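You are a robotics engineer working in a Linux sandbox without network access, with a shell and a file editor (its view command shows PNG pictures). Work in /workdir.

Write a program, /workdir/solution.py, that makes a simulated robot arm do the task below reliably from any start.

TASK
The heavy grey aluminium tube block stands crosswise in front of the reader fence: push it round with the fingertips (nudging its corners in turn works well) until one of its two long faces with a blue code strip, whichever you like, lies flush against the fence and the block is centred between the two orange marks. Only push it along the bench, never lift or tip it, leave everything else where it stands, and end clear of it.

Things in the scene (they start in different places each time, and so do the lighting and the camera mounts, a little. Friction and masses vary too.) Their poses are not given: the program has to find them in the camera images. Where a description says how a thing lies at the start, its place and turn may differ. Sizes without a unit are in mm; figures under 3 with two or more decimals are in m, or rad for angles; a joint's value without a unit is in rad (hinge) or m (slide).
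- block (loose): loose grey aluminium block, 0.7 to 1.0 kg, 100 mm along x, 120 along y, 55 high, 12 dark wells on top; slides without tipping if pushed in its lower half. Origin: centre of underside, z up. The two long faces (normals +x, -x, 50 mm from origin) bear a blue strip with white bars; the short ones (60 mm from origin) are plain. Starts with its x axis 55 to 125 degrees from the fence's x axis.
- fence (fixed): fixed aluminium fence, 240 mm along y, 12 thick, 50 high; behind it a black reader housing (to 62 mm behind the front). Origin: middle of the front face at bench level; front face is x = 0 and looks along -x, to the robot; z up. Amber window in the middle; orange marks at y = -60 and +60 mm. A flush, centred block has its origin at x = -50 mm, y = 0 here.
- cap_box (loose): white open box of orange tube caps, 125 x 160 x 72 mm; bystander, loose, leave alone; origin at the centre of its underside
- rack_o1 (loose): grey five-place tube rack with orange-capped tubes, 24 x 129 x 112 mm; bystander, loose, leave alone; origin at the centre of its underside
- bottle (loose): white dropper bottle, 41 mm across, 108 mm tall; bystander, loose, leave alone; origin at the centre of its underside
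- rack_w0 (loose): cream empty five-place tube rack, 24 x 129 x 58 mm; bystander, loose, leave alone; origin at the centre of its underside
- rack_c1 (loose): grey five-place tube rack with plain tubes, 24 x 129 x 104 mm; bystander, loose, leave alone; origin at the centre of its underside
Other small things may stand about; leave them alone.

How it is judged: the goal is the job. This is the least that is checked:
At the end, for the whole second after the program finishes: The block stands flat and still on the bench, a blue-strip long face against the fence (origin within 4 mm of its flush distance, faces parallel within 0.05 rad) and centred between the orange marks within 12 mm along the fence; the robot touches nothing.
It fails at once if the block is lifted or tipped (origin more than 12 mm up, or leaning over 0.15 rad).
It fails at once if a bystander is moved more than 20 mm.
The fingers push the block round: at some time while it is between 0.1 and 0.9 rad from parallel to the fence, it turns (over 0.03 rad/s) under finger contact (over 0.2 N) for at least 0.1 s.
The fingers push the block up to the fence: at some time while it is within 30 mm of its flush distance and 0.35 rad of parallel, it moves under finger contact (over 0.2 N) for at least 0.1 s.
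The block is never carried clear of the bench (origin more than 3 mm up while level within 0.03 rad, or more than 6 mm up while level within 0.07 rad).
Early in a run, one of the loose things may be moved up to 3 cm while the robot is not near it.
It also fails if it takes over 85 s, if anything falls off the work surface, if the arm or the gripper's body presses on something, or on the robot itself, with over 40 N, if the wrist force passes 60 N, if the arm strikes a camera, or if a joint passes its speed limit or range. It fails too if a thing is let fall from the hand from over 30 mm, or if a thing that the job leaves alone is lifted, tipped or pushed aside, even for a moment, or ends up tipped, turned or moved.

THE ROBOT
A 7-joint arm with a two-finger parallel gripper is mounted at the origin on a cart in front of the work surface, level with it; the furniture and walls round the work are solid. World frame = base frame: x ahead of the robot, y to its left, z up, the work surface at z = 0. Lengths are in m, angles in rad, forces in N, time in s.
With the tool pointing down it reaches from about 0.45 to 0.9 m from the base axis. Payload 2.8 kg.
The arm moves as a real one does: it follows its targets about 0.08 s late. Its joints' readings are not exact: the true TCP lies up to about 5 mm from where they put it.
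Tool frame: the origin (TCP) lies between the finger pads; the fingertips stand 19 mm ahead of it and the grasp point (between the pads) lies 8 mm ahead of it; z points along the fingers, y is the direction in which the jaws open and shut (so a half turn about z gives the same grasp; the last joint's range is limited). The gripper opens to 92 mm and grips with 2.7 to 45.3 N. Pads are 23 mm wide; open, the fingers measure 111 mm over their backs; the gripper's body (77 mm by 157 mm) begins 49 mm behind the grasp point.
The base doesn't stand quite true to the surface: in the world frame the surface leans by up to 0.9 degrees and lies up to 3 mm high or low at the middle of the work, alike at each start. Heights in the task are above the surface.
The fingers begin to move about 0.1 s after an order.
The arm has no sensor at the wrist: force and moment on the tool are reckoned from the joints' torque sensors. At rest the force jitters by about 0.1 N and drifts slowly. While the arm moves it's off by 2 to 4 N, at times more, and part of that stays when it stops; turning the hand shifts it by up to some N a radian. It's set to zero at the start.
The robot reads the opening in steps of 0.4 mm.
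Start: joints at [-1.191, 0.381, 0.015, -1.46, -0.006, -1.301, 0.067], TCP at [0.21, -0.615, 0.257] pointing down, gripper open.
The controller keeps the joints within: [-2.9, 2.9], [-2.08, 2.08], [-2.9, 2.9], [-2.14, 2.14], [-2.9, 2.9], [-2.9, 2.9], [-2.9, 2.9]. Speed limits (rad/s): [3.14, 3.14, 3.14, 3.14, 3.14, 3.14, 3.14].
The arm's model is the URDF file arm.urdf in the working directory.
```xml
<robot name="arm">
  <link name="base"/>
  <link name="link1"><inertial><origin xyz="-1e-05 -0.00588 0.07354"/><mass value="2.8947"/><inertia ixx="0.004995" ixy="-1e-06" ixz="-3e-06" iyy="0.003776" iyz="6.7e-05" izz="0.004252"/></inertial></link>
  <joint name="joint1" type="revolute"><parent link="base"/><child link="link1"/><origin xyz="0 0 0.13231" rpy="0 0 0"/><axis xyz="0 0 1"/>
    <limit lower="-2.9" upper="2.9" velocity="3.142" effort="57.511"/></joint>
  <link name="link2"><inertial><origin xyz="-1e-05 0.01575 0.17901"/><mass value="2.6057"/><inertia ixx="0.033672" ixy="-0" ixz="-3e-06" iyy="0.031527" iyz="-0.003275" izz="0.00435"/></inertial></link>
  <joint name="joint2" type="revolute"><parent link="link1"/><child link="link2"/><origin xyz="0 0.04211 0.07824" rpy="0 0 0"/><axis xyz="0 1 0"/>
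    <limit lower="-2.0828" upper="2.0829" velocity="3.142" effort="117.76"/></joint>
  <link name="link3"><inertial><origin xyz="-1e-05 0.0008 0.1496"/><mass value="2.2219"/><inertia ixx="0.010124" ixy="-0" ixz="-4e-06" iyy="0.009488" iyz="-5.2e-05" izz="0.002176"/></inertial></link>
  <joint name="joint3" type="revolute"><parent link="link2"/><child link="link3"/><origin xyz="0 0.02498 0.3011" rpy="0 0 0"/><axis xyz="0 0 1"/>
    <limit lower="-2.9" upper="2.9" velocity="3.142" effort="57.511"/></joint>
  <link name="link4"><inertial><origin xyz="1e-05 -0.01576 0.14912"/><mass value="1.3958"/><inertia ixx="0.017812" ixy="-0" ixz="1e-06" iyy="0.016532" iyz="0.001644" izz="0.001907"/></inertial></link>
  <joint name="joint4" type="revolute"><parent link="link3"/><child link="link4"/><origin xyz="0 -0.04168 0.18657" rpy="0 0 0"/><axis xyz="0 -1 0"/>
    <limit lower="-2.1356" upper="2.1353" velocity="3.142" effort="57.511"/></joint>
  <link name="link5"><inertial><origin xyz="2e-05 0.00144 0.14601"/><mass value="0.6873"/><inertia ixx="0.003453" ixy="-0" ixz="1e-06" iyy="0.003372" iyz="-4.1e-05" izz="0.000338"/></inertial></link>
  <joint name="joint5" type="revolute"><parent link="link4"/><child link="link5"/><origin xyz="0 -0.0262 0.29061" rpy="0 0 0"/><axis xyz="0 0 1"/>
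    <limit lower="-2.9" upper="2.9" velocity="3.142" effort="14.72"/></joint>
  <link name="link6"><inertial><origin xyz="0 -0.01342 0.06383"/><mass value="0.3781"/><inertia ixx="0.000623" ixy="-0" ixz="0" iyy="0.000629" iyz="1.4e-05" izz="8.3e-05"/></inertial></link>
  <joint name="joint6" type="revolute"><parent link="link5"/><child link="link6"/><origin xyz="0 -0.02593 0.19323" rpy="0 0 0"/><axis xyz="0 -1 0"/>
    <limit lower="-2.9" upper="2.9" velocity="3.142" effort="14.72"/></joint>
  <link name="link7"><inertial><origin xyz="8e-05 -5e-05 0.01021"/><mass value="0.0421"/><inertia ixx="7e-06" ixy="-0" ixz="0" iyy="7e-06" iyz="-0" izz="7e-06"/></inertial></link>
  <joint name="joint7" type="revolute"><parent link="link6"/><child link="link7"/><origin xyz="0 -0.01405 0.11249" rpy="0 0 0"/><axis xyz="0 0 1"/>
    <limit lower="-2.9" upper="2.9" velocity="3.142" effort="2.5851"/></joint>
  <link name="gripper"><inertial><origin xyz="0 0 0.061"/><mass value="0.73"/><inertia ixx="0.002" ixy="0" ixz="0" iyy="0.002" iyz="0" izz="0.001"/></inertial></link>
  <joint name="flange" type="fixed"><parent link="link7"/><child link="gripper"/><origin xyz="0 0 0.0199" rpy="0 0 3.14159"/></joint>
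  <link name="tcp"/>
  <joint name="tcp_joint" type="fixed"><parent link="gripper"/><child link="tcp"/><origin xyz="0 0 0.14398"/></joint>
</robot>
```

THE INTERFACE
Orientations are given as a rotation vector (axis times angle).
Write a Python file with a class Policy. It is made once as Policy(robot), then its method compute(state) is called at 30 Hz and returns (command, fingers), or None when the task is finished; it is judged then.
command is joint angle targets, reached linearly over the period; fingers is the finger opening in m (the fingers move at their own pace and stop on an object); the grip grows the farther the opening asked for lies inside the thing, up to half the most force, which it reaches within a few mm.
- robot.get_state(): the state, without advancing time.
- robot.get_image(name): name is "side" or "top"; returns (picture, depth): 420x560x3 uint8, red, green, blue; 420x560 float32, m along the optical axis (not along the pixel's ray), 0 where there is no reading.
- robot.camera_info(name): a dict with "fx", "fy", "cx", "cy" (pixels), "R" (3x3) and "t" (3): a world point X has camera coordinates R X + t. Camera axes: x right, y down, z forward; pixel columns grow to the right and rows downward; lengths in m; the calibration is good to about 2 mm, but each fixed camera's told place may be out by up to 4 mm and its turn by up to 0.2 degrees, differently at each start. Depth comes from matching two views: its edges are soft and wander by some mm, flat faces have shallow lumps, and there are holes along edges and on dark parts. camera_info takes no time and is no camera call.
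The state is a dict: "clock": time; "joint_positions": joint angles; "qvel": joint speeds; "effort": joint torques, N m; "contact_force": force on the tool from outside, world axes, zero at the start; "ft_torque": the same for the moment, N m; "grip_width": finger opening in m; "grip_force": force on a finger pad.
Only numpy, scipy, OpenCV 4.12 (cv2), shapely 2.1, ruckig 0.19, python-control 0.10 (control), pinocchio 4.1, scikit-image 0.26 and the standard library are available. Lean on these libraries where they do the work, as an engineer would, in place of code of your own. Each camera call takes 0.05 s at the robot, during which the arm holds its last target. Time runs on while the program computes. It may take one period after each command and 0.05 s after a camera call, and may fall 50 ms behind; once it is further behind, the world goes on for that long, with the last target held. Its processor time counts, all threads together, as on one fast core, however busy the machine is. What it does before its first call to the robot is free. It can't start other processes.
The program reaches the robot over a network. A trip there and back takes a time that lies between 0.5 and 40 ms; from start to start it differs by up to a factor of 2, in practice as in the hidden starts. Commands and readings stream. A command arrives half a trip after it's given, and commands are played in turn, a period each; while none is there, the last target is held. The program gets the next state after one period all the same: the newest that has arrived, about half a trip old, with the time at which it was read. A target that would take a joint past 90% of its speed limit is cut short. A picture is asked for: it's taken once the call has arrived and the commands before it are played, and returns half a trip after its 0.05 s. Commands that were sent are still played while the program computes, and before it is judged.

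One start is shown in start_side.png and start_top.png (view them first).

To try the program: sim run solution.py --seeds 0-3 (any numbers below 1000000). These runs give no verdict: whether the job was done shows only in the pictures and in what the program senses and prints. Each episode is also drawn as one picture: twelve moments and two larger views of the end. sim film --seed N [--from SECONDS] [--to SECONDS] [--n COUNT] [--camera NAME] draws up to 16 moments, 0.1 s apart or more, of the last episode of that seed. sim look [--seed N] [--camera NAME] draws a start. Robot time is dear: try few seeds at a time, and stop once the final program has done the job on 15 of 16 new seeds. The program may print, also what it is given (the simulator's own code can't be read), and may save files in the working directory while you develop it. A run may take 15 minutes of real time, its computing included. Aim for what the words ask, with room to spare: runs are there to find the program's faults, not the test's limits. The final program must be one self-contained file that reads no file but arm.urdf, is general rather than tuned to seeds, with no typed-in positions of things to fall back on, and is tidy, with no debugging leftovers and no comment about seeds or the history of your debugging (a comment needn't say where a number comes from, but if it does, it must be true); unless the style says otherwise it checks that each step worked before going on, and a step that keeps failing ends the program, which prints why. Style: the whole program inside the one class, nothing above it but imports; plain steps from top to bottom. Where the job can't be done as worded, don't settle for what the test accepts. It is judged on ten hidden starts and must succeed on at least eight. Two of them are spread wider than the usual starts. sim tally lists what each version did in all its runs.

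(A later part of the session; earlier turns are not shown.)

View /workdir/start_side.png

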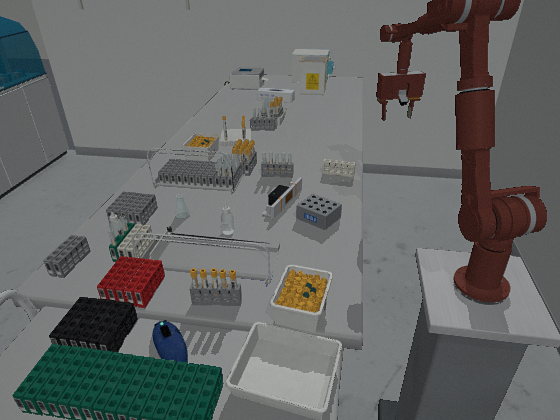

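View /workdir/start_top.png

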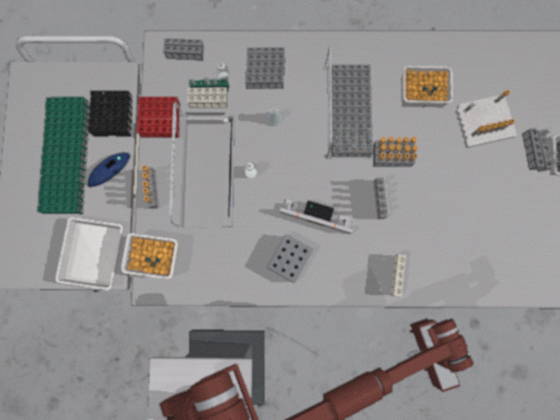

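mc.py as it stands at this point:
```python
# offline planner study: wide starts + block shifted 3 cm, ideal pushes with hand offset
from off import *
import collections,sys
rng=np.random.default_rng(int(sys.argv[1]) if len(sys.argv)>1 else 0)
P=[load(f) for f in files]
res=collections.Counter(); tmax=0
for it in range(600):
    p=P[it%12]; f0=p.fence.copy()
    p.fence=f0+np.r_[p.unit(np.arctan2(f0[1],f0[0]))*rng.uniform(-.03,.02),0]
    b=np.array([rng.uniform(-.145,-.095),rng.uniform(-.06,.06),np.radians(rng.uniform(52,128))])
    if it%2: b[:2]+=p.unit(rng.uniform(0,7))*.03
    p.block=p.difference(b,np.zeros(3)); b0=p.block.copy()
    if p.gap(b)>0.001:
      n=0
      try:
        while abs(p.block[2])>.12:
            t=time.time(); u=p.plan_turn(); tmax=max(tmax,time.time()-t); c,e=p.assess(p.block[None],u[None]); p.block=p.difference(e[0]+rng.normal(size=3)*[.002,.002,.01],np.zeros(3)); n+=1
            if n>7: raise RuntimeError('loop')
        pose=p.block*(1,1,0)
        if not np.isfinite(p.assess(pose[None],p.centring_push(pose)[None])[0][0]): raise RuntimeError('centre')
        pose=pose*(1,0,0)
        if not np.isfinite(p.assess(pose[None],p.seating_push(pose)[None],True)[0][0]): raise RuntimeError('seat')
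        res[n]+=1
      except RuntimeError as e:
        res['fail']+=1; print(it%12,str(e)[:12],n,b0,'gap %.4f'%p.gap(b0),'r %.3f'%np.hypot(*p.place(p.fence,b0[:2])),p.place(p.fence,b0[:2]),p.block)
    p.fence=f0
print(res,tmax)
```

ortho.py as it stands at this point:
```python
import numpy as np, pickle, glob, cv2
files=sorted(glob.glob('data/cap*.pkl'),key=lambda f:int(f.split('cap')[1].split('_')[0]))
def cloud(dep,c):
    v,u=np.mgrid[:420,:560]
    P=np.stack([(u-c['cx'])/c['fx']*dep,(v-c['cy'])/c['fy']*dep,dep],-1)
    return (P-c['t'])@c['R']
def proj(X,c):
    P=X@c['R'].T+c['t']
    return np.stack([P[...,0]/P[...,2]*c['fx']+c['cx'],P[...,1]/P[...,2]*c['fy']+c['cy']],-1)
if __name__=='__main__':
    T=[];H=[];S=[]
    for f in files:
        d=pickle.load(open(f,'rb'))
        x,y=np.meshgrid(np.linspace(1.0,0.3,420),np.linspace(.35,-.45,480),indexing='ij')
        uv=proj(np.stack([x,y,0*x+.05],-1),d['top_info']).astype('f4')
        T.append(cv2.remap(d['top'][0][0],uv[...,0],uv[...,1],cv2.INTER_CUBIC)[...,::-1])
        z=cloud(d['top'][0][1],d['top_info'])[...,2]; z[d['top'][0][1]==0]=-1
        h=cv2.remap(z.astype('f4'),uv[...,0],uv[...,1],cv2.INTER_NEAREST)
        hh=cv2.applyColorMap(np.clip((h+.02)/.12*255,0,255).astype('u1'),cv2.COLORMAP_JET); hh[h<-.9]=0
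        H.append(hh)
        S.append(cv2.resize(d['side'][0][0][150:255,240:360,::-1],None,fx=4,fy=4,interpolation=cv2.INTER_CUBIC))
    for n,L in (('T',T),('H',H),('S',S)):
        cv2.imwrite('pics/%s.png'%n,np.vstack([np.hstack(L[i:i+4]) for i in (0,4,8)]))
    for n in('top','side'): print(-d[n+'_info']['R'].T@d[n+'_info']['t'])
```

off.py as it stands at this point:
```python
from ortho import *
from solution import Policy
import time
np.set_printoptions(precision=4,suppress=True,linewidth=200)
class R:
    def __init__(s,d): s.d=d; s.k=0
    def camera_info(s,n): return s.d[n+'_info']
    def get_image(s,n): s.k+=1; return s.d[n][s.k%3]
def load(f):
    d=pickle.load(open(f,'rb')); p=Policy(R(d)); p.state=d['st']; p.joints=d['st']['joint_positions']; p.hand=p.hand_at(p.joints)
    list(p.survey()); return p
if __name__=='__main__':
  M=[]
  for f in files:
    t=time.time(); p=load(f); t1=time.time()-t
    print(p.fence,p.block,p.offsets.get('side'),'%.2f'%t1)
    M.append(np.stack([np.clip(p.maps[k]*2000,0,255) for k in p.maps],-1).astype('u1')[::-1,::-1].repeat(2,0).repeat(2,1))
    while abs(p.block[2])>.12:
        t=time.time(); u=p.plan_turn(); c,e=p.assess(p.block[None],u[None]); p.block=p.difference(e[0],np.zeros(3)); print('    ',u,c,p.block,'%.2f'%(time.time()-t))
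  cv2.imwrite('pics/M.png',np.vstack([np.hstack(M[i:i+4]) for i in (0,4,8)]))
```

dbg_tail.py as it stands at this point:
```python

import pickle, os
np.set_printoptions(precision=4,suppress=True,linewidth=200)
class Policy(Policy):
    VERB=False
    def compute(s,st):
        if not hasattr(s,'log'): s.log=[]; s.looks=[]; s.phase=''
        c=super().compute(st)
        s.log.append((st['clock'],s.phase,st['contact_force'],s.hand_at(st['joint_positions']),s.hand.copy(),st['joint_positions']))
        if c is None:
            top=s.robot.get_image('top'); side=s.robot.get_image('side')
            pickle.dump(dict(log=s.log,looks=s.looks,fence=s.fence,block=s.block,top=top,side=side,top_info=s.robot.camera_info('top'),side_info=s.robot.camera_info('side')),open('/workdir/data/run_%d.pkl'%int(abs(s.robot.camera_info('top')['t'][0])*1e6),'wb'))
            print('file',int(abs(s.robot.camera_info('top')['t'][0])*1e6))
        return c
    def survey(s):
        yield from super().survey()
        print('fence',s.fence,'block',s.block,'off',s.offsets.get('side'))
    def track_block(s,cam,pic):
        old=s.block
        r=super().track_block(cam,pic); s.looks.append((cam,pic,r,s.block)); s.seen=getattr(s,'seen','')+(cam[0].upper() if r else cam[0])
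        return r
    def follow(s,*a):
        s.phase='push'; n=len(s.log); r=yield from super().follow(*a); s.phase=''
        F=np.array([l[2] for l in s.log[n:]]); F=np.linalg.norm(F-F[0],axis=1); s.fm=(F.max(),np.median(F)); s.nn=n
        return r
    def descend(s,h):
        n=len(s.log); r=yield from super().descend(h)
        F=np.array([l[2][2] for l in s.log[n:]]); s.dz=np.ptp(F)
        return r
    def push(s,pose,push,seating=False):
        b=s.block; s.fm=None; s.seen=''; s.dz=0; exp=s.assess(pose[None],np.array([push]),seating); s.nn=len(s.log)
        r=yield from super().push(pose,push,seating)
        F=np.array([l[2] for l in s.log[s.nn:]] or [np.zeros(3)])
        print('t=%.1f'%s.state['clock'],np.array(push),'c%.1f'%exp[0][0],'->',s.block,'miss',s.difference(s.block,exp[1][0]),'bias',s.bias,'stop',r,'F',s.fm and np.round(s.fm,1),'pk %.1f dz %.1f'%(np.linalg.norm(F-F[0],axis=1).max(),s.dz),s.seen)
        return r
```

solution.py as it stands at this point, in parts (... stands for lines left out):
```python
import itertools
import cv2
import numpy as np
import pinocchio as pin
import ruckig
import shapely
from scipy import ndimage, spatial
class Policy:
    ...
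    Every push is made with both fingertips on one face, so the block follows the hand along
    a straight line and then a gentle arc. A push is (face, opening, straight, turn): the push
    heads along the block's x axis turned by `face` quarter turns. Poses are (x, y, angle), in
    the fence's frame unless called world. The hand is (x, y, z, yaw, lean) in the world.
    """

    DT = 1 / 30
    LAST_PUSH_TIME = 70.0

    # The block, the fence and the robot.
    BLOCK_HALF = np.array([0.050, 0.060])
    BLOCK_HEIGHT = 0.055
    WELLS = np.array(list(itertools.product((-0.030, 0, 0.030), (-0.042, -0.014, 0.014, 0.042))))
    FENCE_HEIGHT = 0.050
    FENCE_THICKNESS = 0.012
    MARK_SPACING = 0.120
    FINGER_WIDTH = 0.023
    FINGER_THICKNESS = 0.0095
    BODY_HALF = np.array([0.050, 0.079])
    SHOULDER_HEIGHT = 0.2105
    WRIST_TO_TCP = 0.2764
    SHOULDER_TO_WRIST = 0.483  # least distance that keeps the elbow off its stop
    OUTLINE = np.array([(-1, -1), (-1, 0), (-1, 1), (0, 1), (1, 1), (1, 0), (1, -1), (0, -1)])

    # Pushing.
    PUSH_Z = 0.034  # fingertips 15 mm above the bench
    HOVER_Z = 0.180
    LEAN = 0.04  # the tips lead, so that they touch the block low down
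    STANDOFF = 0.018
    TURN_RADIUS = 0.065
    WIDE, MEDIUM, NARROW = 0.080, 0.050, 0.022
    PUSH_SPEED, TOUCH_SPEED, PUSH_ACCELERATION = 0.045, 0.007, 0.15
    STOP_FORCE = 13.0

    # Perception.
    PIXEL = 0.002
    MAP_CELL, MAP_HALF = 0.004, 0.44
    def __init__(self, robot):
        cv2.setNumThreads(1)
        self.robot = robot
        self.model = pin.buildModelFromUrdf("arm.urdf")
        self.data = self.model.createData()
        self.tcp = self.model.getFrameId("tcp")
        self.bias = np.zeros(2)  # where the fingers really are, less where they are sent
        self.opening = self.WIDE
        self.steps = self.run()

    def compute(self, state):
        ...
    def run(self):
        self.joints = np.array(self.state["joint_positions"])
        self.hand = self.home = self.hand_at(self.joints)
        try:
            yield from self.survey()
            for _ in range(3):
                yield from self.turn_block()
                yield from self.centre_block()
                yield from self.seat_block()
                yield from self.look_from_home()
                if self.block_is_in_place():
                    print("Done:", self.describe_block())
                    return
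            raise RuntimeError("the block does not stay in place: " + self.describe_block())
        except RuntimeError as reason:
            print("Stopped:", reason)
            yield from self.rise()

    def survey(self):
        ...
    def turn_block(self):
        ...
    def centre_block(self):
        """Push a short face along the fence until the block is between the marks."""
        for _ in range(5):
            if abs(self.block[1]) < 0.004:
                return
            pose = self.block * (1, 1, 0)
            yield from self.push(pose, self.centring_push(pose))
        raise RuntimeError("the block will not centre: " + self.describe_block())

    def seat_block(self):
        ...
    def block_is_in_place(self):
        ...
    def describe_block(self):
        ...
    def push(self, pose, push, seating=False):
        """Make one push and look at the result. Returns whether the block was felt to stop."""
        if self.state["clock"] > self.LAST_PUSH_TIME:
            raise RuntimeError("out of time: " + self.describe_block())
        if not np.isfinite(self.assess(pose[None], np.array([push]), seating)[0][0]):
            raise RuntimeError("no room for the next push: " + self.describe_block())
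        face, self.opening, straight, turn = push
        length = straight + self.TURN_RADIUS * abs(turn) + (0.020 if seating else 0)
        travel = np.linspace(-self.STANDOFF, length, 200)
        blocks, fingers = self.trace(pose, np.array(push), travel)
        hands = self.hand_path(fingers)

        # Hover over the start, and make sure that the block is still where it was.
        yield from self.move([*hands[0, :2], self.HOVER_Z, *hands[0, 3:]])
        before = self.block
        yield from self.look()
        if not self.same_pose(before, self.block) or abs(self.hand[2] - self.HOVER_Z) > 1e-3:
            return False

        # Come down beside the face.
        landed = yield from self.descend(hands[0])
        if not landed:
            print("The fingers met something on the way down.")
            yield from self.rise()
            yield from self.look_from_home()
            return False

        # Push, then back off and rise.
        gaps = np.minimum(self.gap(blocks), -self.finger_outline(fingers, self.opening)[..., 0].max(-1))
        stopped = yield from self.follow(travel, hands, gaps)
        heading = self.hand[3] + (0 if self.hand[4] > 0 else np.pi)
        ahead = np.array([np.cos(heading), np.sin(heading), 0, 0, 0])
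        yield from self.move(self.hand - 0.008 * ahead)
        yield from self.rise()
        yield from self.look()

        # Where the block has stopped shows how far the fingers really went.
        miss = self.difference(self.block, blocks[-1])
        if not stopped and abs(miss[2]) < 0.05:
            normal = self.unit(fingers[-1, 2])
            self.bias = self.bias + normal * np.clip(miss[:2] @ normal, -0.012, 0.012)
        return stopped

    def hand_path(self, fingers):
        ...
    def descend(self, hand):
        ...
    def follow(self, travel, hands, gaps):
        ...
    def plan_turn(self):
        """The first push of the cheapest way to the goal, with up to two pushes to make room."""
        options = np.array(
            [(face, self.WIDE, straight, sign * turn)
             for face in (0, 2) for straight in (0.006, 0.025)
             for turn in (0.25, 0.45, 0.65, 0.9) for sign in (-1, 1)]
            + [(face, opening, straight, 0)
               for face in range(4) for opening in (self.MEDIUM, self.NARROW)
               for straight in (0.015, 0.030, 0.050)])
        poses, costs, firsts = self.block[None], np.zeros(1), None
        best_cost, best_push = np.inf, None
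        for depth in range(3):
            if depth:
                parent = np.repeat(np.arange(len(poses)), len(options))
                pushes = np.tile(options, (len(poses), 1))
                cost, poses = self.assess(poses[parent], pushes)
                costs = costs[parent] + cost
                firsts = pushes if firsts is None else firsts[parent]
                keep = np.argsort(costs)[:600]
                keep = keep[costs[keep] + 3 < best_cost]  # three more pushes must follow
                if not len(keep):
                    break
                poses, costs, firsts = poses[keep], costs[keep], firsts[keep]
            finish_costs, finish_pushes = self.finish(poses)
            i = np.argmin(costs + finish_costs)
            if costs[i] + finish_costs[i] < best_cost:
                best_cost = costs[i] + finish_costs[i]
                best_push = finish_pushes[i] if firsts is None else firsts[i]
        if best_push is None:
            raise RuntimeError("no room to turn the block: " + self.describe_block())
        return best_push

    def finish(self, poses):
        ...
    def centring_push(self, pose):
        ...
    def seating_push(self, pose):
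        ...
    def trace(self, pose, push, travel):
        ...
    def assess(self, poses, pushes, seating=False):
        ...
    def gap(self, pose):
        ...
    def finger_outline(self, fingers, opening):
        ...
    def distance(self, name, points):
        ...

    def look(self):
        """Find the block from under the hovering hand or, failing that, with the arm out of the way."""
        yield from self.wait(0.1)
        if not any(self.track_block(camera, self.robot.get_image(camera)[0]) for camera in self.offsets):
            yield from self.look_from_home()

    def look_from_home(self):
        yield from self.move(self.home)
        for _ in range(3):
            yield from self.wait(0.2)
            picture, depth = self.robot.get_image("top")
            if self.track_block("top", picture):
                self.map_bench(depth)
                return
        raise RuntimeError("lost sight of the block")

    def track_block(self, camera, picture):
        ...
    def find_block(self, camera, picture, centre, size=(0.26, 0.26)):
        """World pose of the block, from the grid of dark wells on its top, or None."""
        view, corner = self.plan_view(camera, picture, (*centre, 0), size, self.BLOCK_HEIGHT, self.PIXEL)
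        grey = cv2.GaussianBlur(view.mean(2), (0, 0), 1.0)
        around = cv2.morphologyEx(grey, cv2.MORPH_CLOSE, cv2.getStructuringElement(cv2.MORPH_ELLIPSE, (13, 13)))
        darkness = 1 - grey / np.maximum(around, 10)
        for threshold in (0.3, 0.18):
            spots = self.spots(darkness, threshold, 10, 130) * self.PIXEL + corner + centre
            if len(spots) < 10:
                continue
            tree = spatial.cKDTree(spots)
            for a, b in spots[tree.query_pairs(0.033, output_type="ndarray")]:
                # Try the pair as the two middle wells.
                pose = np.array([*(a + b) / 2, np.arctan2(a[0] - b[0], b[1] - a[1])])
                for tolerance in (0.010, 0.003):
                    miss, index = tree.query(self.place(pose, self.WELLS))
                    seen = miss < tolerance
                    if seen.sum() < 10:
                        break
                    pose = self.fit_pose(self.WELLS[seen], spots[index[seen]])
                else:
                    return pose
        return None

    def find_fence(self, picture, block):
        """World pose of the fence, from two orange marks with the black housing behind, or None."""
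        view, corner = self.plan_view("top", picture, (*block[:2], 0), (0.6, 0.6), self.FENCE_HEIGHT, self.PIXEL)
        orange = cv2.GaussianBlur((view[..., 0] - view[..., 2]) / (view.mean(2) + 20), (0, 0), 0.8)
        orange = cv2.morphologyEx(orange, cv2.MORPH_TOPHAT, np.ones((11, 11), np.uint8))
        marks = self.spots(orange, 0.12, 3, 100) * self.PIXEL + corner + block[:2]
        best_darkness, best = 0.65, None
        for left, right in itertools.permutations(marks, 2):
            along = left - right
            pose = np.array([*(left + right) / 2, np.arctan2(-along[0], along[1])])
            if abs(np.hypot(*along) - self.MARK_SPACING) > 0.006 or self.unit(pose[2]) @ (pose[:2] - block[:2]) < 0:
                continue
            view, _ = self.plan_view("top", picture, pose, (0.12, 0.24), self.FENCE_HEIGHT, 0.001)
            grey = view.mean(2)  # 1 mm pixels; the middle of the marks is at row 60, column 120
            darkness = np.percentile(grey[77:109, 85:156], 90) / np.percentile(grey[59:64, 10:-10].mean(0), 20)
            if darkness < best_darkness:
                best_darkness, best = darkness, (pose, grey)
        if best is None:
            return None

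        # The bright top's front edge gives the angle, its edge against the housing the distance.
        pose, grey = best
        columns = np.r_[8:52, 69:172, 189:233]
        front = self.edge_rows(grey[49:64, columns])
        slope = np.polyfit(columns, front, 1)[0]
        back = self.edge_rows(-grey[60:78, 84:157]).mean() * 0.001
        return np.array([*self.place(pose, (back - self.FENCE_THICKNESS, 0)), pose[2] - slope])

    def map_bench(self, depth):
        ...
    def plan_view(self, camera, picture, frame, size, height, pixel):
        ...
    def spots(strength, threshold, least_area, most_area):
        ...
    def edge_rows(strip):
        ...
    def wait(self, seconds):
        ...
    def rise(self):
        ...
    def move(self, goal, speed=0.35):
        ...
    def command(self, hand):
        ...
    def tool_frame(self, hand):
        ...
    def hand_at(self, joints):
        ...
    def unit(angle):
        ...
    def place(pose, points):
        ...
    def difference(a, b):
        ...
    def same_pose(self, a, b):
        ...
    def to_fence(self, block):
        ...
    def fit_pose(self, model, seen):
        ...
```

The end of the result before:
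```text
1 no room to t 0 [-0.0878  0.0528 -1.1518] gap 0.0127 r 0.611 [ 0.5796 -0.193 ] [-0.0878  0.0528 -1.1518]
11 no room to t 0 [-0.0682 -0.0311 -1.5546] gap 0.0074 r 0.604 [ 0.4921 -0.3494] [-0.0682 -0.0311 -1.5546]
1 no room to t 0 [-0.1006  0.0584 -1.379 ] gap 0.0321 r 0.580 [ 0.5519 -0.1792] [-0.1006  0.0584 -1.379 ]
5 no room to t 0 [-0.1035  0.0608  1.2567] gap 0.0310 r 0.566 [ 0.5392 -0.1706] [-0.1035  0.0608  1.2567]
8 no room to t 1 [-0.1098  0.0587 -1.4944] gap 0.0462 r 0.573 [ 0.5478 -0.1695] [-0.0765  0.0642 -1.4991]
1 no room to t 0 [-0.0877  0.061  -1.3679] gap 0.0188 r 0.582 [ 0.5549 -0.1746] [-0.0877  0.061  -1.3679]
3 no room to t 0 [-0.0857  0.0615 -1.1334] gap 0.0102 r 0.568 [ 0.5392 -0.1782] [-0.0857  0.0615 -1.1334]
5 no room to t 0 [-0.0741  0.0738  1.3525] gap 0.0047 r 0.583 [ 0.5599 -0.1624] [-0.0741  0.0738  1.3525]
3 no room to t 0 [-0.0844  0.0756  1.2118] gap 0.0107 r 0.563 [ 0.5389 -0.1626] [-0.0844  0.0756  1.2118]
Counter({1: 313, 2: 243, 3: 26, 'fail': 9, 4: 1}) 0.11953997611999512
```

```bash
cd /workdir; cp solution.py v1.py; python - <<'E'
s=open('solution.py').read()
s=s.replace("""            [(face, self.WIDE, straight, sign * turn)
             for face in (0, 2) for straight in (0.006, 0.025)
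""","""            [(face, self.MEDIUM if face % 2 else self.WIDE, straight, sign * turn)
             for face in range(4) for straight in (0.006, 0.025)
""").replace("for depth in range(3)","for depth in range(4)").replace("up to two pushes","up to three pushes").replace("0.080, 0.050, 0.022","0.080, 0.060, 0.022")
open('solution.py','w').write(s)
E
python mc.py; sed 's/for depth in range(3)/for depth in range(4)/' v1.py > v1b.py; sed 's/from solution/from v1b/' off.py > offb.py; sed 's/from off /from offb /' mc.py > mcb.py; python mcb.py
```

```text
1 no room to t 0 [-0.0878  0.0528 -1.1518] gap 0.0127 r 0.611 [ 0.5796 -0.193 ] [-0.0878  0.0528 -1.1518]
11 no room to t 0 [-0.0682 -0.0311 -1.5546] gap 0.0074 r 0.604 [ 0.4921 -0.3494] [-0.0682 -0.0311 -1.5546]
1 no room to t 0 [-0.1047  0.0798  1.4218] gap 0.0379 r 0.583 [ 0.56   -0.1609] [-0.1047  0.0798  1.4218]
1 no room to t 0 [-0.0986  0.0735  1.1331] gap 0.0231 r 0.589 [ 0.5647 -0.1679] [-0.0986  0.0735  1.1331]
5 no room to t 0 [-0.0771  0.0542  1.4291] gap 0.0107 r 0.596 [ 0.5665 -0.1866] [-0.0771  0.0542  1.4291]
1 no room to t 0 [-0.0957  0.0635 -1.248 ] gap 0.0229 r 0.576 [ 0.55  -0.172] [-0.0957  0.0635 -1.248 ]
1 no room to t 0 [-0.0878  0.0527 -1.3069] gap 0.0169 r 0.606 [ 0.5752 -0.1913] [-0.0878  0.0527 -1.3069]
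1 no room to t 0 [-0.0715  0.0512  1.3692] gap 0.0027 r 0.625 [ 0.593  -0.1961] [-0.0715  0.0512  1.3692]
Counter({1: 320, 2: 229, 3: 23, 'fail': 8, 4: 3}) 0.8211641311645508
1 no room to t 0 [-0.0878  0.0528 -1.1518] gap 0.0127 r 0.611 [ 0.5796 -0.193 ] [-0.0878  0.0528 -1.1518]
11 no room to t 0 [-0.0682 -0.0311 -1.5546] gap 0.0074 r 0.604 [ 0.4921 -0.3494] [-0.0682 -0.0311 -1.5546]
1 no room to t 0 [-0.1006  0.0584 -1.379 ] gap 0.0321 r 0.580 [ 0.5519 -0.1792] [-0.1006  0.0584 -1.379 ]
5 no room to t 1 [-0.1035  0.0608  1.2567] gap 0.0310 r 0.566 [ 0.5392 -0.1706] [-0.0876  0.0533  1.2771]
9 no room to t 2 [-0.0923 -0.0767 -1.475 ] gap 0.0278 r 0.596 [ 0.451  -0.3902] [-0.0967 -0.1225  1.2306]
2 centre 2 [-0.0967 -0.0517  1.0719] gap 0.0201 r 0.617 [ 0.5199 -0.3316] [-0.0652 -0.0587 -0.0059]
5 no room to t 0 [-0.1261  0.0816 -0.9133] gap 0.0480 r 0.555 [ 0.5348 -0.1485] [-0.1261  0.0816 -0.9133]
3 no room to t 0 [-0.0844  0.0756  1.2118] gap 0.0107 r 0.563 [ 0.5389 -0.1626] [-0.0844  0.0756  1.2118]
Counter({1: 309, 2: 241, 3: 26, 'fail': 8, 4: 2}) 0.703740119934082
```

```bash
cd /workdir; cp v1.py solution.py; python - <<'E'
s=open('solution.py').read()
s=s.replace("""        yield from self.move([*hands[0, :2], self.HOVER_Z, *hands[0, 3:]])
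        before = self.block
        yield from self.look()
        if not self.same_pose(before, self.block) or abs(self.hand[2] - self.HOVER_Z) > 1e-3:
            return False

        # Come down beside the face.
""","""        hover, before = [*hands[0, :2], self.HOVER_Z, *hands[0, 3:]], self.block
        yield from self.move(hover)
        yield from self.look()
        if not self.same_pose(before, self.block):
            return False

        # Come down beside the face; the look may have taken the hand home.
        yield from self.move(hover)
""").replace("if abs(self.block[1]) < 0.004:","if abs(self.block[1]) < 0.003:").replace("STANDOFF = 0.018","STANDOFF = 0.016")
open('solution.py','w').write(s)
s=open('dbg_tail.py').read()
s=s.replace("        yield from super().survey()\n","        s.first=s.robot.get_image('top')\n        yield from super().survey()\n").replace("dict(log=s.log,","dict(first=s.first,log=s.log,").replace("s.looks.append((cam,pic,r,s.block))","s.looks.append((cam,pic,r,s.block,s.state['clock']))")
open('dbg_tail.py','w').write(s)
E
rm data/run_*; cat solution.py dbg_tail.py > dbg.py; sim run dbg.py --seeds 6-11
```

```text
seed 6: ran (34.73 s, 0.16 s of it while the program computed)
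  peaks (forces smoothed over 0.04 s; joint_speed as a share of its limit): {'wrist_N': 13.98, 'joint_speed': 0.57}
  printed:
    fence [ 0.6079 -0.2877 -0.2597] block [-0.1009  0.0136  1.3645] off [-0.0017  0.0032 -0.0044]
    t=7.8 [ 2.     0.08   0.006 -0.65 ] c1.3 -> [-0.1237 -0.0309  0.7105] miss [-0.0006 -0.0028 -0.0041] bias [-0.0017 -0.0015] stop False F [3.7 1.6] pk 3.7 dz 2.9 TT
    t=16.2 [ 0.      0.08    0.006  -0.7105] c1.3 -> [-0.0714 -0.0089  0.0035] miss [0.0054 0.0024 0.0035] bias [ 0.0036 -0.0015] stop False F [3.1 2.1] pk 3.9 dz 2.8 tST
    t=22.7 [1.     0.05   0.0089 0.    ] c1.1 -> [-0.0716 -0.0023  0.0027] miss [-0.0002 -0.0023  0.0027] bias [ 0.0036 -0.0038] stop False F [5.1 1.9] pk 5.1 dz 3.4 tStS
    t=31.3 [0.     0.05   0.0216 0.    ] c1.1 -> [-0.0503 -0.0028  0.0052] miss [-0.0003 -0.0005  0.0052] bias [ 0.0036 -0.0038] stop True F [12.5  3.6] pk 14.2 dz 2.9 TtS
    Done: block 0.3 mm from flush, -2.6 mm off centre, -0.000 rad from parallel
    file 254416
seed 7: ran (26.8 s, 0.17 s of it while the program computed)
  peaks (forces smoothed over 0.04 s; joint_speed as a share of its limit): {'wrist_N': 13.63, 'joint_speed': 0.46}
  printed:
    fence [ 0.5649 -0.2497 -0.3341] block [-0.1284  0.0378 -1.1857] off [-0.0013  0.0002 -0.0009]
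    t=8.8 [0.     0.08   0.006  1.1857] c1.7 -> [-0.0634 -0.0154 -0.0075] miss [ 0.0025 -0.007  -0.0075] bias [0.0025 0.    ] stop False F [3.9 2.3] pk 4.5 dz 3.0 TT
    t=15.4 [1.     0.05   0.0154 0.    ] c1.1 -> [-0.0633 -0.0007 -0.0036] miss [ 0.0001 -0.0007 -0.0036] bias [ 0.0025 -0.0007] stop False F [5.6 2.6] pk 5.6 dz 2.5 TtS
    t=23.3 [0.     0.05   0.0133 0.    ] c1.1 -> [-0.0505 -0.0004  0.0012] miss [-0.0005  0.0003  0.0012] bias [ 0.0025 -0.0007] stop True F [12.8  2.7] pk 14.8 dz 3.4 TtS
    Done: block 0.4 mm from flush, 0.3 mm off centre, 0.001 rad from parallel
    file 244024
seed 8: ran (39.0 s, 0.19 s of it while the program computed)
  peaks (forces smoothed over 0.04 s; joint_speed as a share of its limit): {'wrist_N': 13.59, 'joint_speed': 0.54}
  printed:
    fence [ 0.5649 -0.3288 -0.0554] block [-0.1059 -0.0106  1.4157] off [ 0.0004 -0.0138  0.0034]
    t=7.6 [0.    0.08  0.006 0.9  ] c1.4 -> [-0.1215  0.0476 -0.8365] miss [-0.0001 -0.0019 -0.0106] bias [ 0.0009 -0.001 ] stop False F [6.7 3. ] pk 6.7 dz 2.6 TtS
    t=14.5 [0.     0.08   0.006  0.8365] c1.6 -> [-0.0713  0.0204 -0.0042] miss [-0.0021 -0.0013 -0.0042] bias [-0.0012 -0.001 ] stop False F [4.4 2.5] pk 4.4 dz 2.9 TtS
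    t=21.3 [3.     0.05   0.0204 0.    ] c1.1 -> [-0.0711 -0.0036  0.0009] miss [ 0.0002 -0.0036  0.0009] bias [-0.0012 -0.0046] stop False F [5.8 2.4] pk 5.8 dz 2.8 tStS
    t=27.1 [1.     0.05   0.0036 0.    ] c1.0 -> [-0.0715  0.001  -0.0058] miss [-0.0004  0.001  -0.0058] bias [-0.0012 -0.0036] stop False F [3.4 1.2] pk 3.6 dz 3.6 TT
    t=35.8 [0.     0.05   0.0215 0.    ] c1.1 -> [-0.0501  0.0002  0.0059] miss [-0.0001 -0.0007  0.0059] bias [-0.0012 -0.0036] stop True F [13.   3.2] pk 14.7 dz 2.7 tStS
    Done: block 0.7 mm from flush, 0.1 mm off centre, -0.002 rad from parallel
    file 223451
seed 9: ran (35.1 s, 0.16 s of it while the program computed)
  peaks (forces smoothed over 0.04 s; joint_speed as a share of its limit): {'wrist_N': 13.21, 'joint_speed': 0.68}
  printed:
    fence [ 0.5738 -0.3294 -0.0617] block [-0.1119  0.042  -1.0723] off [-0.0026  0.0129  0.0125]
    t=8.8 [2.   0.05 0.03 0.  ] c1.2 -> [-0.1242  0.066  -1.0809] miss [ 0.002  -0.0023 -0.0086] bias [ 0.0014 -0.0026] stop False F [4.5 3. ] pk 4.5 dz 3.2 tStsT
    t=16.9 [0.     0.08   0.006  1.0809] c1.8 -> [-0.0608  0.0216 -0.0185] miss [ 0.0033 -0.0048 -0.0185] bias [ 0.0047 -0.0026] stop False F [5.3 3.5] pk 5.3 dz 2.5 TtS
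    t=23.7 [3.     0.05   0.0216 0.    ] c1.1 -> [-0.0599  0.0006 -0.0066] miss [ 0.0009  0.0006 -0.0066] bias [ 0.0047 -0.002 ] stop False F [6.1 3.4] pk 6.1 dz 2.4 TT
    t=31.5 [0.     0.05   0.0099 0.    ] c1.1 -> [-0.0509  0.0009 -0.003 ] miss [-0.0009  0.0003 -0.003 ] bias [ 0.0047 -0.002 ] stop True F [12.8  3.4] pk 14.5 dz 3.1 tStS
    Done: block 0.6 mm from flush, -0.1 mm off centre, -0.001 rad from parallel
    file 222976
seed 10: ran (36.37 s, 0.29 s of it while the program computed)
  peaks (forces smoothed over 0.04 s; joint_speed as a share of its limit): {'wrist_N': 13.01, 'joint_speed': 0.46}
  printed:
    fence [ 0.6282 -0.2645 -0.377 ] block [-0.1195 -0.0364 -1.1608] off [-0.0004  0.0056  0.0012]
    t=9.1 [2.    0.08  0.006 0.45 ] c1.2 -> [-0.1384 -0.0066 -0.7264] miss [ 0.0006  0.001  -0.0156] bias [-0.0001  0.0001] stop False F [4.6 2.4] pk 4.6 dz 3.0 tStsT
    t=16.8 [0.     0.08   0.006  0.7264] c1.4 -> [-0.0892 -0.0314 -0.0076] miss [ 0.0016 -0.0045 -0.0076] bias [0.0015 0.0001] stop False F [4.2 2. ] pk 4.2 dz 3.2 TT
    t=23.8 [1.     0.05   0.0314 0.    ] c1.2 -> [-0.0894  0.001  -0.0006] miss [-0.0002  0.001  -0.0006] bias [0.0015 0.0011] stop False F [3.  1.9] pk 3.0 dz 2.9 tStS
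    t=32.8 [0.     0.05   0.0394 0.    ] c1.3 -> [-0.0506  0.0005  0.0038] miss [-0.0006 -0.0005  0.0038] bias [0.0015 0.0011] stop True F [12.7  3.6] pk 14.9 dz 2.8 TtS
    Done: block 0.1 mm from flush, -0.2 mm off centre, -0.001 rad from parallel
    file 234300
seed 11: ran (34.02 s, 0.09 s of it while the program computed)
  peaks (forces smoothed over 0.04 s; joint_speed as a share of its limit): {'wrist_N': 13.0, 'joint_speed': 0.58}
  printed:
    fence [ 0.5236 -0.3933 -0.4347] block [-0.1349  0.0428  1.1261] off [ 0.0138 -0.0028  0.0042]
    t=8.6 [ 0.      0.08    0.006  -1.1261] c1.5 -> [-0.0774  0.0785 -0.0006] miss [-0.0037 -0.0067 -0.0006] bias [-0.0037  0.    ] stop False F [4.5 2.8] pk 4.5 dz 2.7 tStS
    t=16.6 [3.     0.05   0.0785 0.    ] c1.5 -> [-0.077  -0.007  -0.0015] miss [ 0.0004 -0.007  -0.0015] bias [-0.0037 -0.007 ] stop False F [3.6 2.2] pk 3.6 dz 2.7 TT
    t=22.4 [1.    0.05  0.007 0.   ] c1.0 -> [-0.0772  0.0014  0.0003] miss [-0.0002  0.0014  0.0003] bias [-0.0037 -0.0057] stop False F [3.9 1.7] pk 4.0 dz 1.9 TT
    t=30.9 [0.     0.05   0.0272 0.    ] c1.2 -> [-0.0504  0.     -0.0011] miss [-0.0004 -0.0013 -0.0011] bias [-0.0037 -0.0057] stop True F [12.5  2.5] pk 14.3 dz 4.5 TtS
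    Done: block 1.0 mm from flush, 0.6 mm off centre, -0.002 rad from parallel
    file 235183
seed 6 drawn, picture: /workdir/pics/film_22_6.png
seed 7 drawn, picture: /workdir/pics/film_22_7.png
seed 8 drawn, picture: /workdir/pics/film_22_8.png
seed 9 drawn, picture: /workdir/pics/film_22_9.png
seed 10 drawn, picture: /workdir/pics/film_22_10.png
seed 11 drawn, picture: /workdir/pics/film_22_11.png
6 run
```

```bash
cd /workdir; cat > a4.py <<'E'
from ortho import *
import os,sys
L=[];S=[]
for f in sorted(glob.glob('data/run_*.pkl'),key=os.path.getmtime):
    d=pickle.load(open(f,'rb'))
    a=d['first'][0].astype(int); b=d['top'][0].astype(int)
    o=np.stack([a.mean(2),b.mean(2),b.mean(2)],-1).astype('u1')[20:320,30:]
    cv2.putText(o,f[9:-4],(5,20),0,.6,(0,255,255),2); L.append(o)
    for cam,pic,r,blk,t in d['looks']:
        if cam=='side' and not r: S.append(cv2.resize(pic[140:260,250:380,::-1],None,fx=5,fy=5,interpolation=cv2.INTER_CUBIC))
while len(L)%3: L.append(L[0]*0)
cv2.imwrite('pics/D.png',np.vstack([np.hstack(L[i:i+3]) for i in range(0,len(L),3)]))
if S: cv2.imwrite('pics/S.png',np.hstack(S[:3]))
E
python a4.py
```

View /workdir/pics/D.png

View /workdir/pics/S.png

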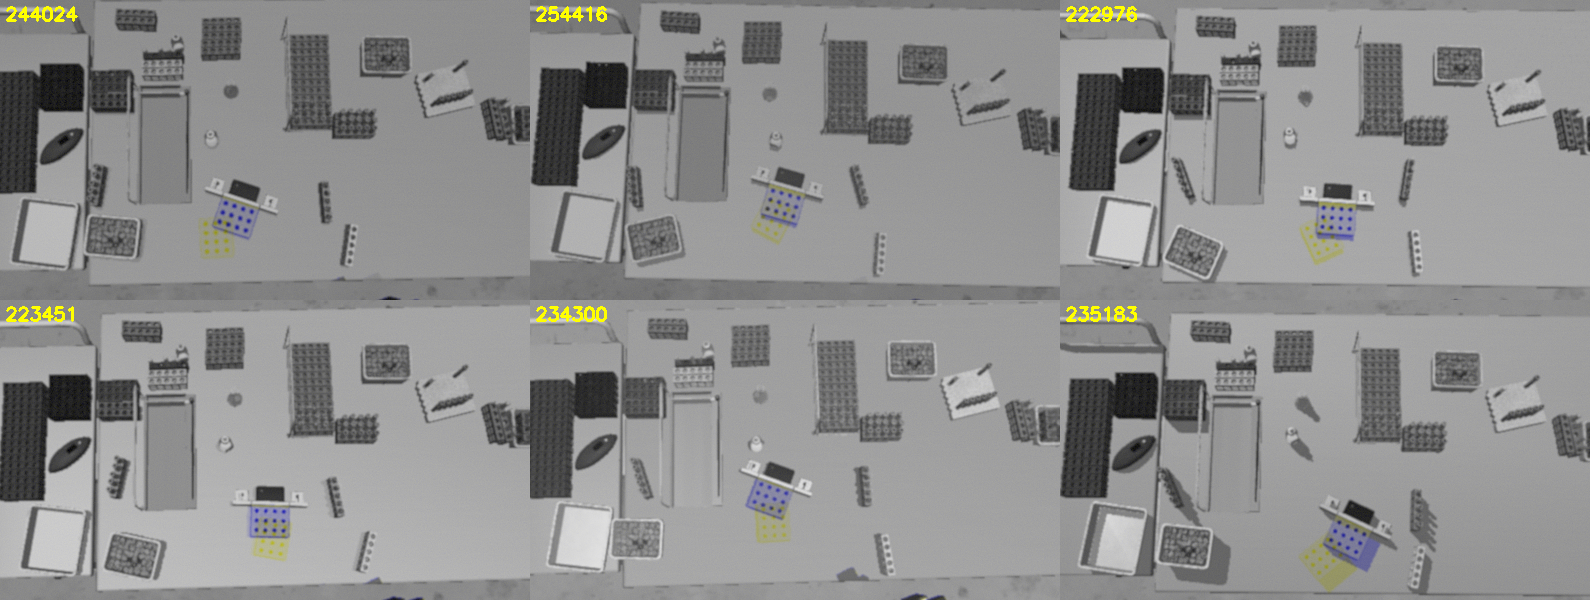

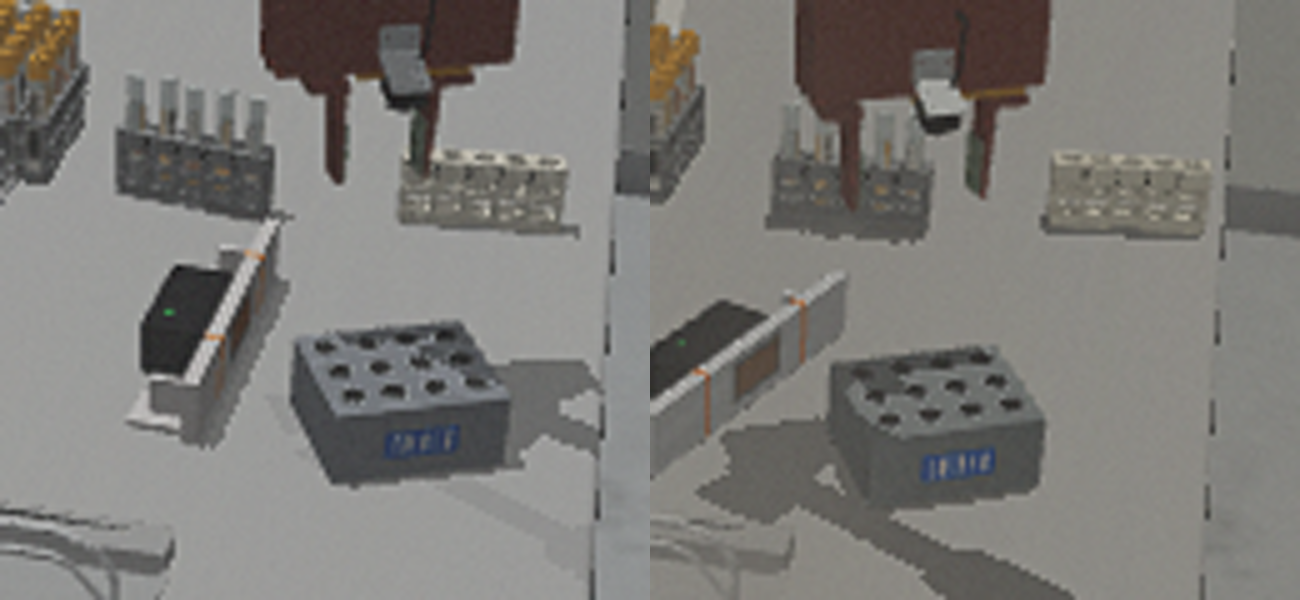

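```bash
cd /workdir; cat > a5.py <<'E'
from off import *
from scipy import spatial
import solution
src=open('solution.py').read()
# 1. best false block match anywhere else
def cands(p,pic,th):
    centre=np.array([.65,0]); view,corner=p.plan_view('top',pic,(*centre,0),(.8,1.8),.055,.002)
    grey=cv2.GaussianBlur(view.mean(2),(0,0),1.0); ar=cv2.morphologyEx(grey,cv2.MORPH_CLOSE,cv2.getStructuringElement(cv2.MORPH_ELLIPSE,(13,13)))
    sp=p.spots(1-grey/np.maximum(ar,10),th,10,130)*.002+corner+centre; tree=spatial.cKDTree(sp); out=[0,0]
    B=p.place(p.fence,p.block[:2])
    for a,b in sp[tree.query_pairs(.033,output_type='ndarray')]:
        pose=np.array([*(a+b)/2,np.arctan2(a[0]-b[0],b[1]-a[1])]); m,i=tree.query(p.place(pose,p.WELLS)); s=m<.01
        if s.sum()<3: continue
        pose=p.fit_pose(p.WELLS[s],sp[i[s]]); m,i=tree.query(p.place(pose,p.WELLS)); k=int(np.hypot(*(pose[:2]-B))>.1); out[k]=max(out[k],int((m<.003).sum()))
    return out
for f in files:
    p=load(f); print([cands(p,p.robot.d['top'][0][0],t) for t in (.45,.3,.18)])
for ths in ('(0.3, 0.18)','(0.3, 0.42, 0.18)'):
    ns={}; exec(src.replace('(0.3, 0.18)',ths),ns); n=0;m=0
    for f in glob.glob('data/run_*'):
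        d=pickle.load(open(f,'rb')); p=ns['Policy'](R(d)); p.fence=d['fence']
        for cam,pic,r,blk,t in d['looks']:
            if cam=='side': m+=1; n+=p.find_block(cam,pic,p.place(p.fence,(-.12,0)),(.44,.5)) is not None
    print(ths,n,m)
# 2. darker / brighter / tinted pictures
for g in ((.5,.5,.5),(1.3,1.3,1.3),(1.2,1,.75),(.8,1,1.2)):
    e=[]
    for f in files:
        p=load(f); im=np.clip(p.robot.d['top'][0][0]*np.array(g)+np.random.randn(420,560,3)*2,0,255).astype('u1')
        b=p.find_block('top',im,(.65,0),(.8,1.8)); fe=None if b is None else p.find_fence(im,b)
        e.append(np.full(3,np.nan) if fe is None else abs(fe-p.fence))
    print(g,np.isnan(e).any(1).sum(),np.nanmax(e,0))
E
python a5.py
```

```text
[[12, 0], [12, 3], [12, 5]]
[[12, 4], [12, 4], [12, 4]]
[[11, 0], [12, 4], [12, 5]]
[[12, 2], [12, 4], [12, 4]]
[[12, 2], [12, 3], [12, 4]]
[[12, 2], [12, 5], [12, 4]]
[[0, 0], [12, 4], [12, 4]]
[[12, 2], [12, 4], [12, 5]]
[[0, 0], [12, 3], [12, 4]]
[[12, 1], [12, 4], [12, 5]]
[[11, 0], [12, 4], [12, 4]]
[[12, 0], [12, 4], [12, 4]]
(0.3, 0.18) 23 25
(0.3, 0.42, 0.18) 25 25
(0.5, 0.5, 0.5) 0 [0.0001 0.0002 0.0014]
(1.3, 1.3, 1.3) 0 [0.0005 0.0002 0.0012]
(1.2, 1, 0.75) 0 [0.0001 0.0002 0.0007]
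(0.8, 1, 1.2) 0 [0.0001 0.0001 0.0006]
```

```bash
cd /workdir; python - <<'E'
s=open('solution.py').read()
s=s.replace("(0.3, 0.18)","(0.3, 0.42, 0.18)").replace("best = 0.65, None","best = 0.75, None").replace("LAST_PUSH_TIME = 70.0","LAST_PUSH_TIME = 68.0")
s=s.replace("""                yield from self.turn_block()
                yield from self.centre_block()
""","""                yield from self.turn_block()
                yield from self.look_from_home()
                yield from self.centre_block()
""")
s=s.replace("""    def look_from_home(self):
""","""    def look_from_home(self):
        \"\"\"With the arm out of the way, find the block and map the bystanders afresh.\"\"\"
""")
s=s.replace("""        self.opening = self.WIDE
        self.steps""","""        self.opening = self.WIDE
        self.steps""")
open('solution.py','w').write(s)
E
cat > st_tail.py <<'E'

class Policy(Policy):
    def survey(s):
        yield from super().survey()
        k=int(abs(s.robot.camera_info('top')['t'][0])*1e6)
        if k==226658:   # shove it close to the fence, then believe a stale pose
            yield from s.push(s.block,(3,.05,s.gap(s.block)-.014,0))
            s.block=s.block+[-.025,.015,0]
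        if k==244024:   # shove it toward the robot
            yield from s.push(s.block,(2,.05,.02,0))
            yield from s.push(s.block,(1 if s.block[2]>0 else 3,.022,.02,0))
        if k==254416:   # land on the block once, and run a corner into the fence at speed
            h=[*s.place(s.fence,s.block[:2]),s.HOVER_Z,-.4,0.]
            yield from s.move(h); h[2]=s.PUSH_Z
            print('landed',(yield from s.descend(np.array(h))),s.hand); yield from s.rise(); yield from s.look(); print(s.block)
            f=s.fence; s.fence=np.array([*s.place(f,(.04,0)),f[2]]); s.block=s.block-[.04,0,0]
            yield from s.push(s.block,(0,.08,.006,-s.block[2]))
            s.fence=f; s.bias=s.bias*0; yield from s.look(); print('after jam',s.block,s.gap(s.block))
E
cat solution.py dbg_tail.py st_tail.py > st.py; sim run st.py --seeds 1,7,6
```

```text
seed 1: ran (43.58 s, 0.23 s of it while the program computed)
  peaks (forces smoothed over 0.04 s; joint_speed as a share of its limit): {'wrist_N': 15.34, 'joint_speed': 0.72}
  printed:
    fence [ 0.636  -0.2869  0.023 ] block [-0.1282 -0.0078  1.4594] off [ 0.0018 -0.0088  0.0069]
    t=7.6 [3.    0.05  0.049 0.   ] c1.5 -> [-0.0812 -0.0142  1.4475] miss [-0.0017 -0.001  -0.012 ] bias [-0.0016  0.0002] stop False F [5.  2.5] pk 5.0 dz 2.7 TtS
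    t=9.4 [ 2.     0.08   0.006 -0.65 ] c1.3 -> [-0.0815 -0.0144  1.4522] miss [0.0434 0.0282 0.6547] bias [-0.0016  0.0002] stop False F None pk 3.8 dz 0.0 T
    t=19.3 [0.     0.08   0.006  1.6894] c2.6 -> [-0.1449  0.0713  0.0004] miss [0.0005 0.007  0.0004] bias [-0.0011  0.0002] stop False F [7.2 3.3] pk 7.2 dz 4.0 TT
    t=29.4 [3.     0.05   0.0709 0.    ] c1.5 -> [-0.1443  0.0016 -0.0042] miss [ 0.0004  0.0016 -0.0042] bias [-0.0011  0.0017] stop False F [5.  1.9] pk 5.0 dz 2.9 TT
    t=40.0 [0.     0.05   0.0943 0.    ] c1.6 -> [-0.0503  0.0012 -0.0016] miss [-0.0003 -0.0004 -0.0016] bias [-0.0011  0.0017] stop True F [12.6  2.8] pk 14.2 dz 3.2 tStS
    Done: block 0.7 mm from flush, 0.7 mm off centre, 0.000 rad from parallel
    file 226658
seed 7: ran (42.78 s, 0.19 s of it while the program computed)
  peaks (forces smoothed over 0.04 s; joint_speed as a share of its limit): {'wrist_N': 15.1, 'joint_speed': 0.59}
  printed:
    fence [ 0.5649 -0.2497 -0.3341] block [-0.1284  0.0378 -1.1857] off [-0.0013  0.0002 -0.0009]
    t=7.0 [2.   0.05 0.02 0.  ] c1.1 -> [-0.1353  0.0549 -1.1922] miss [ 0.0006 -0.0014 -0.0065] bias [ 0.0006 -0.0014] stop False F [2.7 1.5] pk 2.9 dz 2.6 tStS
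    t=13.7 [3.    0.022 0.02  0.   ] c1.6 -> [-0.1516  0.0494 -1.2044] miss [ 0.0022  0.0019 -0.0121] bias [ 0.0032 -0.0004] stop False F [4.  2.8] pk 4.0 dz 2.7 TT
    t=22.3 [0.     0.08   0.025  1.2044] c2.2 -> [-0.0829 -0.0214 -0.0098] miss [-0.001  -0.0057 -0.0098] bias [ 0.0022 -0.0004] stop False F [4.9 2.8] pk 4.9 dz 2.4 TT
    t=30.8 [1.     0.05   0.0213 0.    ] c1.1 -> [-0.0827 -0.     -0.0069] miss [ 0.0002 -0.     -0.0069] bias [ 0.0022 -0.0005] stop False F [4.1 2.6] pk 4.1 dz 2.4 tStS
    t=39.3 [0.     0.05   0.0327 0.    ] c1.3 -> [-0.0507  0.0007  0.0053] miss [-0.0007  0.0008  0.0053] bias [ 0.0022 -0.0005] stop True F [12.4  2.5] pk 14.8 dz 2.4 TT
    Done: block 0.4 mm from flush, 0.8 mm off centre, -0.000 rad from parallel
    file 244024
seed 6: ran (13.57 s, 0.1 s of it while the program computed)
  peaks (forces smoothed over 0.04 s; joint_speed as a share of its limit): {'wrist_N': 26.36, 'joint_speed': 0.58}
  printed:
    fence [ 0.6079 -0.2877 -0.2597] block [-0.1009  0.0136  1.3645] off [-0.0017  0.0032 -0.0044]
    landed False [ 0.5139 -0.2487  0.066  -0.4     0.    ]
    [-0.1004  0.0136  1.3731]
    t=11.8 [ 0.      0.08    0.006  -1.3731] c1.7 -> [-0.1094  0.0685  0.3896] miss [-0.0339 -0.0032  0.3896] bias [0. 0.] stop True F [12.6  1.7] pk 17.6 dz 2.4 tStS
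    after jam [-0.0587  0.0426  0.3947] -0.010562180538829492
    Stopped: no room to turn the block: block 8.7 mm from flush, 42.6 mm off centre, 0.395 rad from parallel
    file 254416
seed 1 drawn, picture: /workdir/pics/film_25_1.png
seed 6 drawn, picture: /workdir/pics/film_25_6.png
seed 7 drawn, picture: /workdir/pics/film_25_7.png
3 run
```

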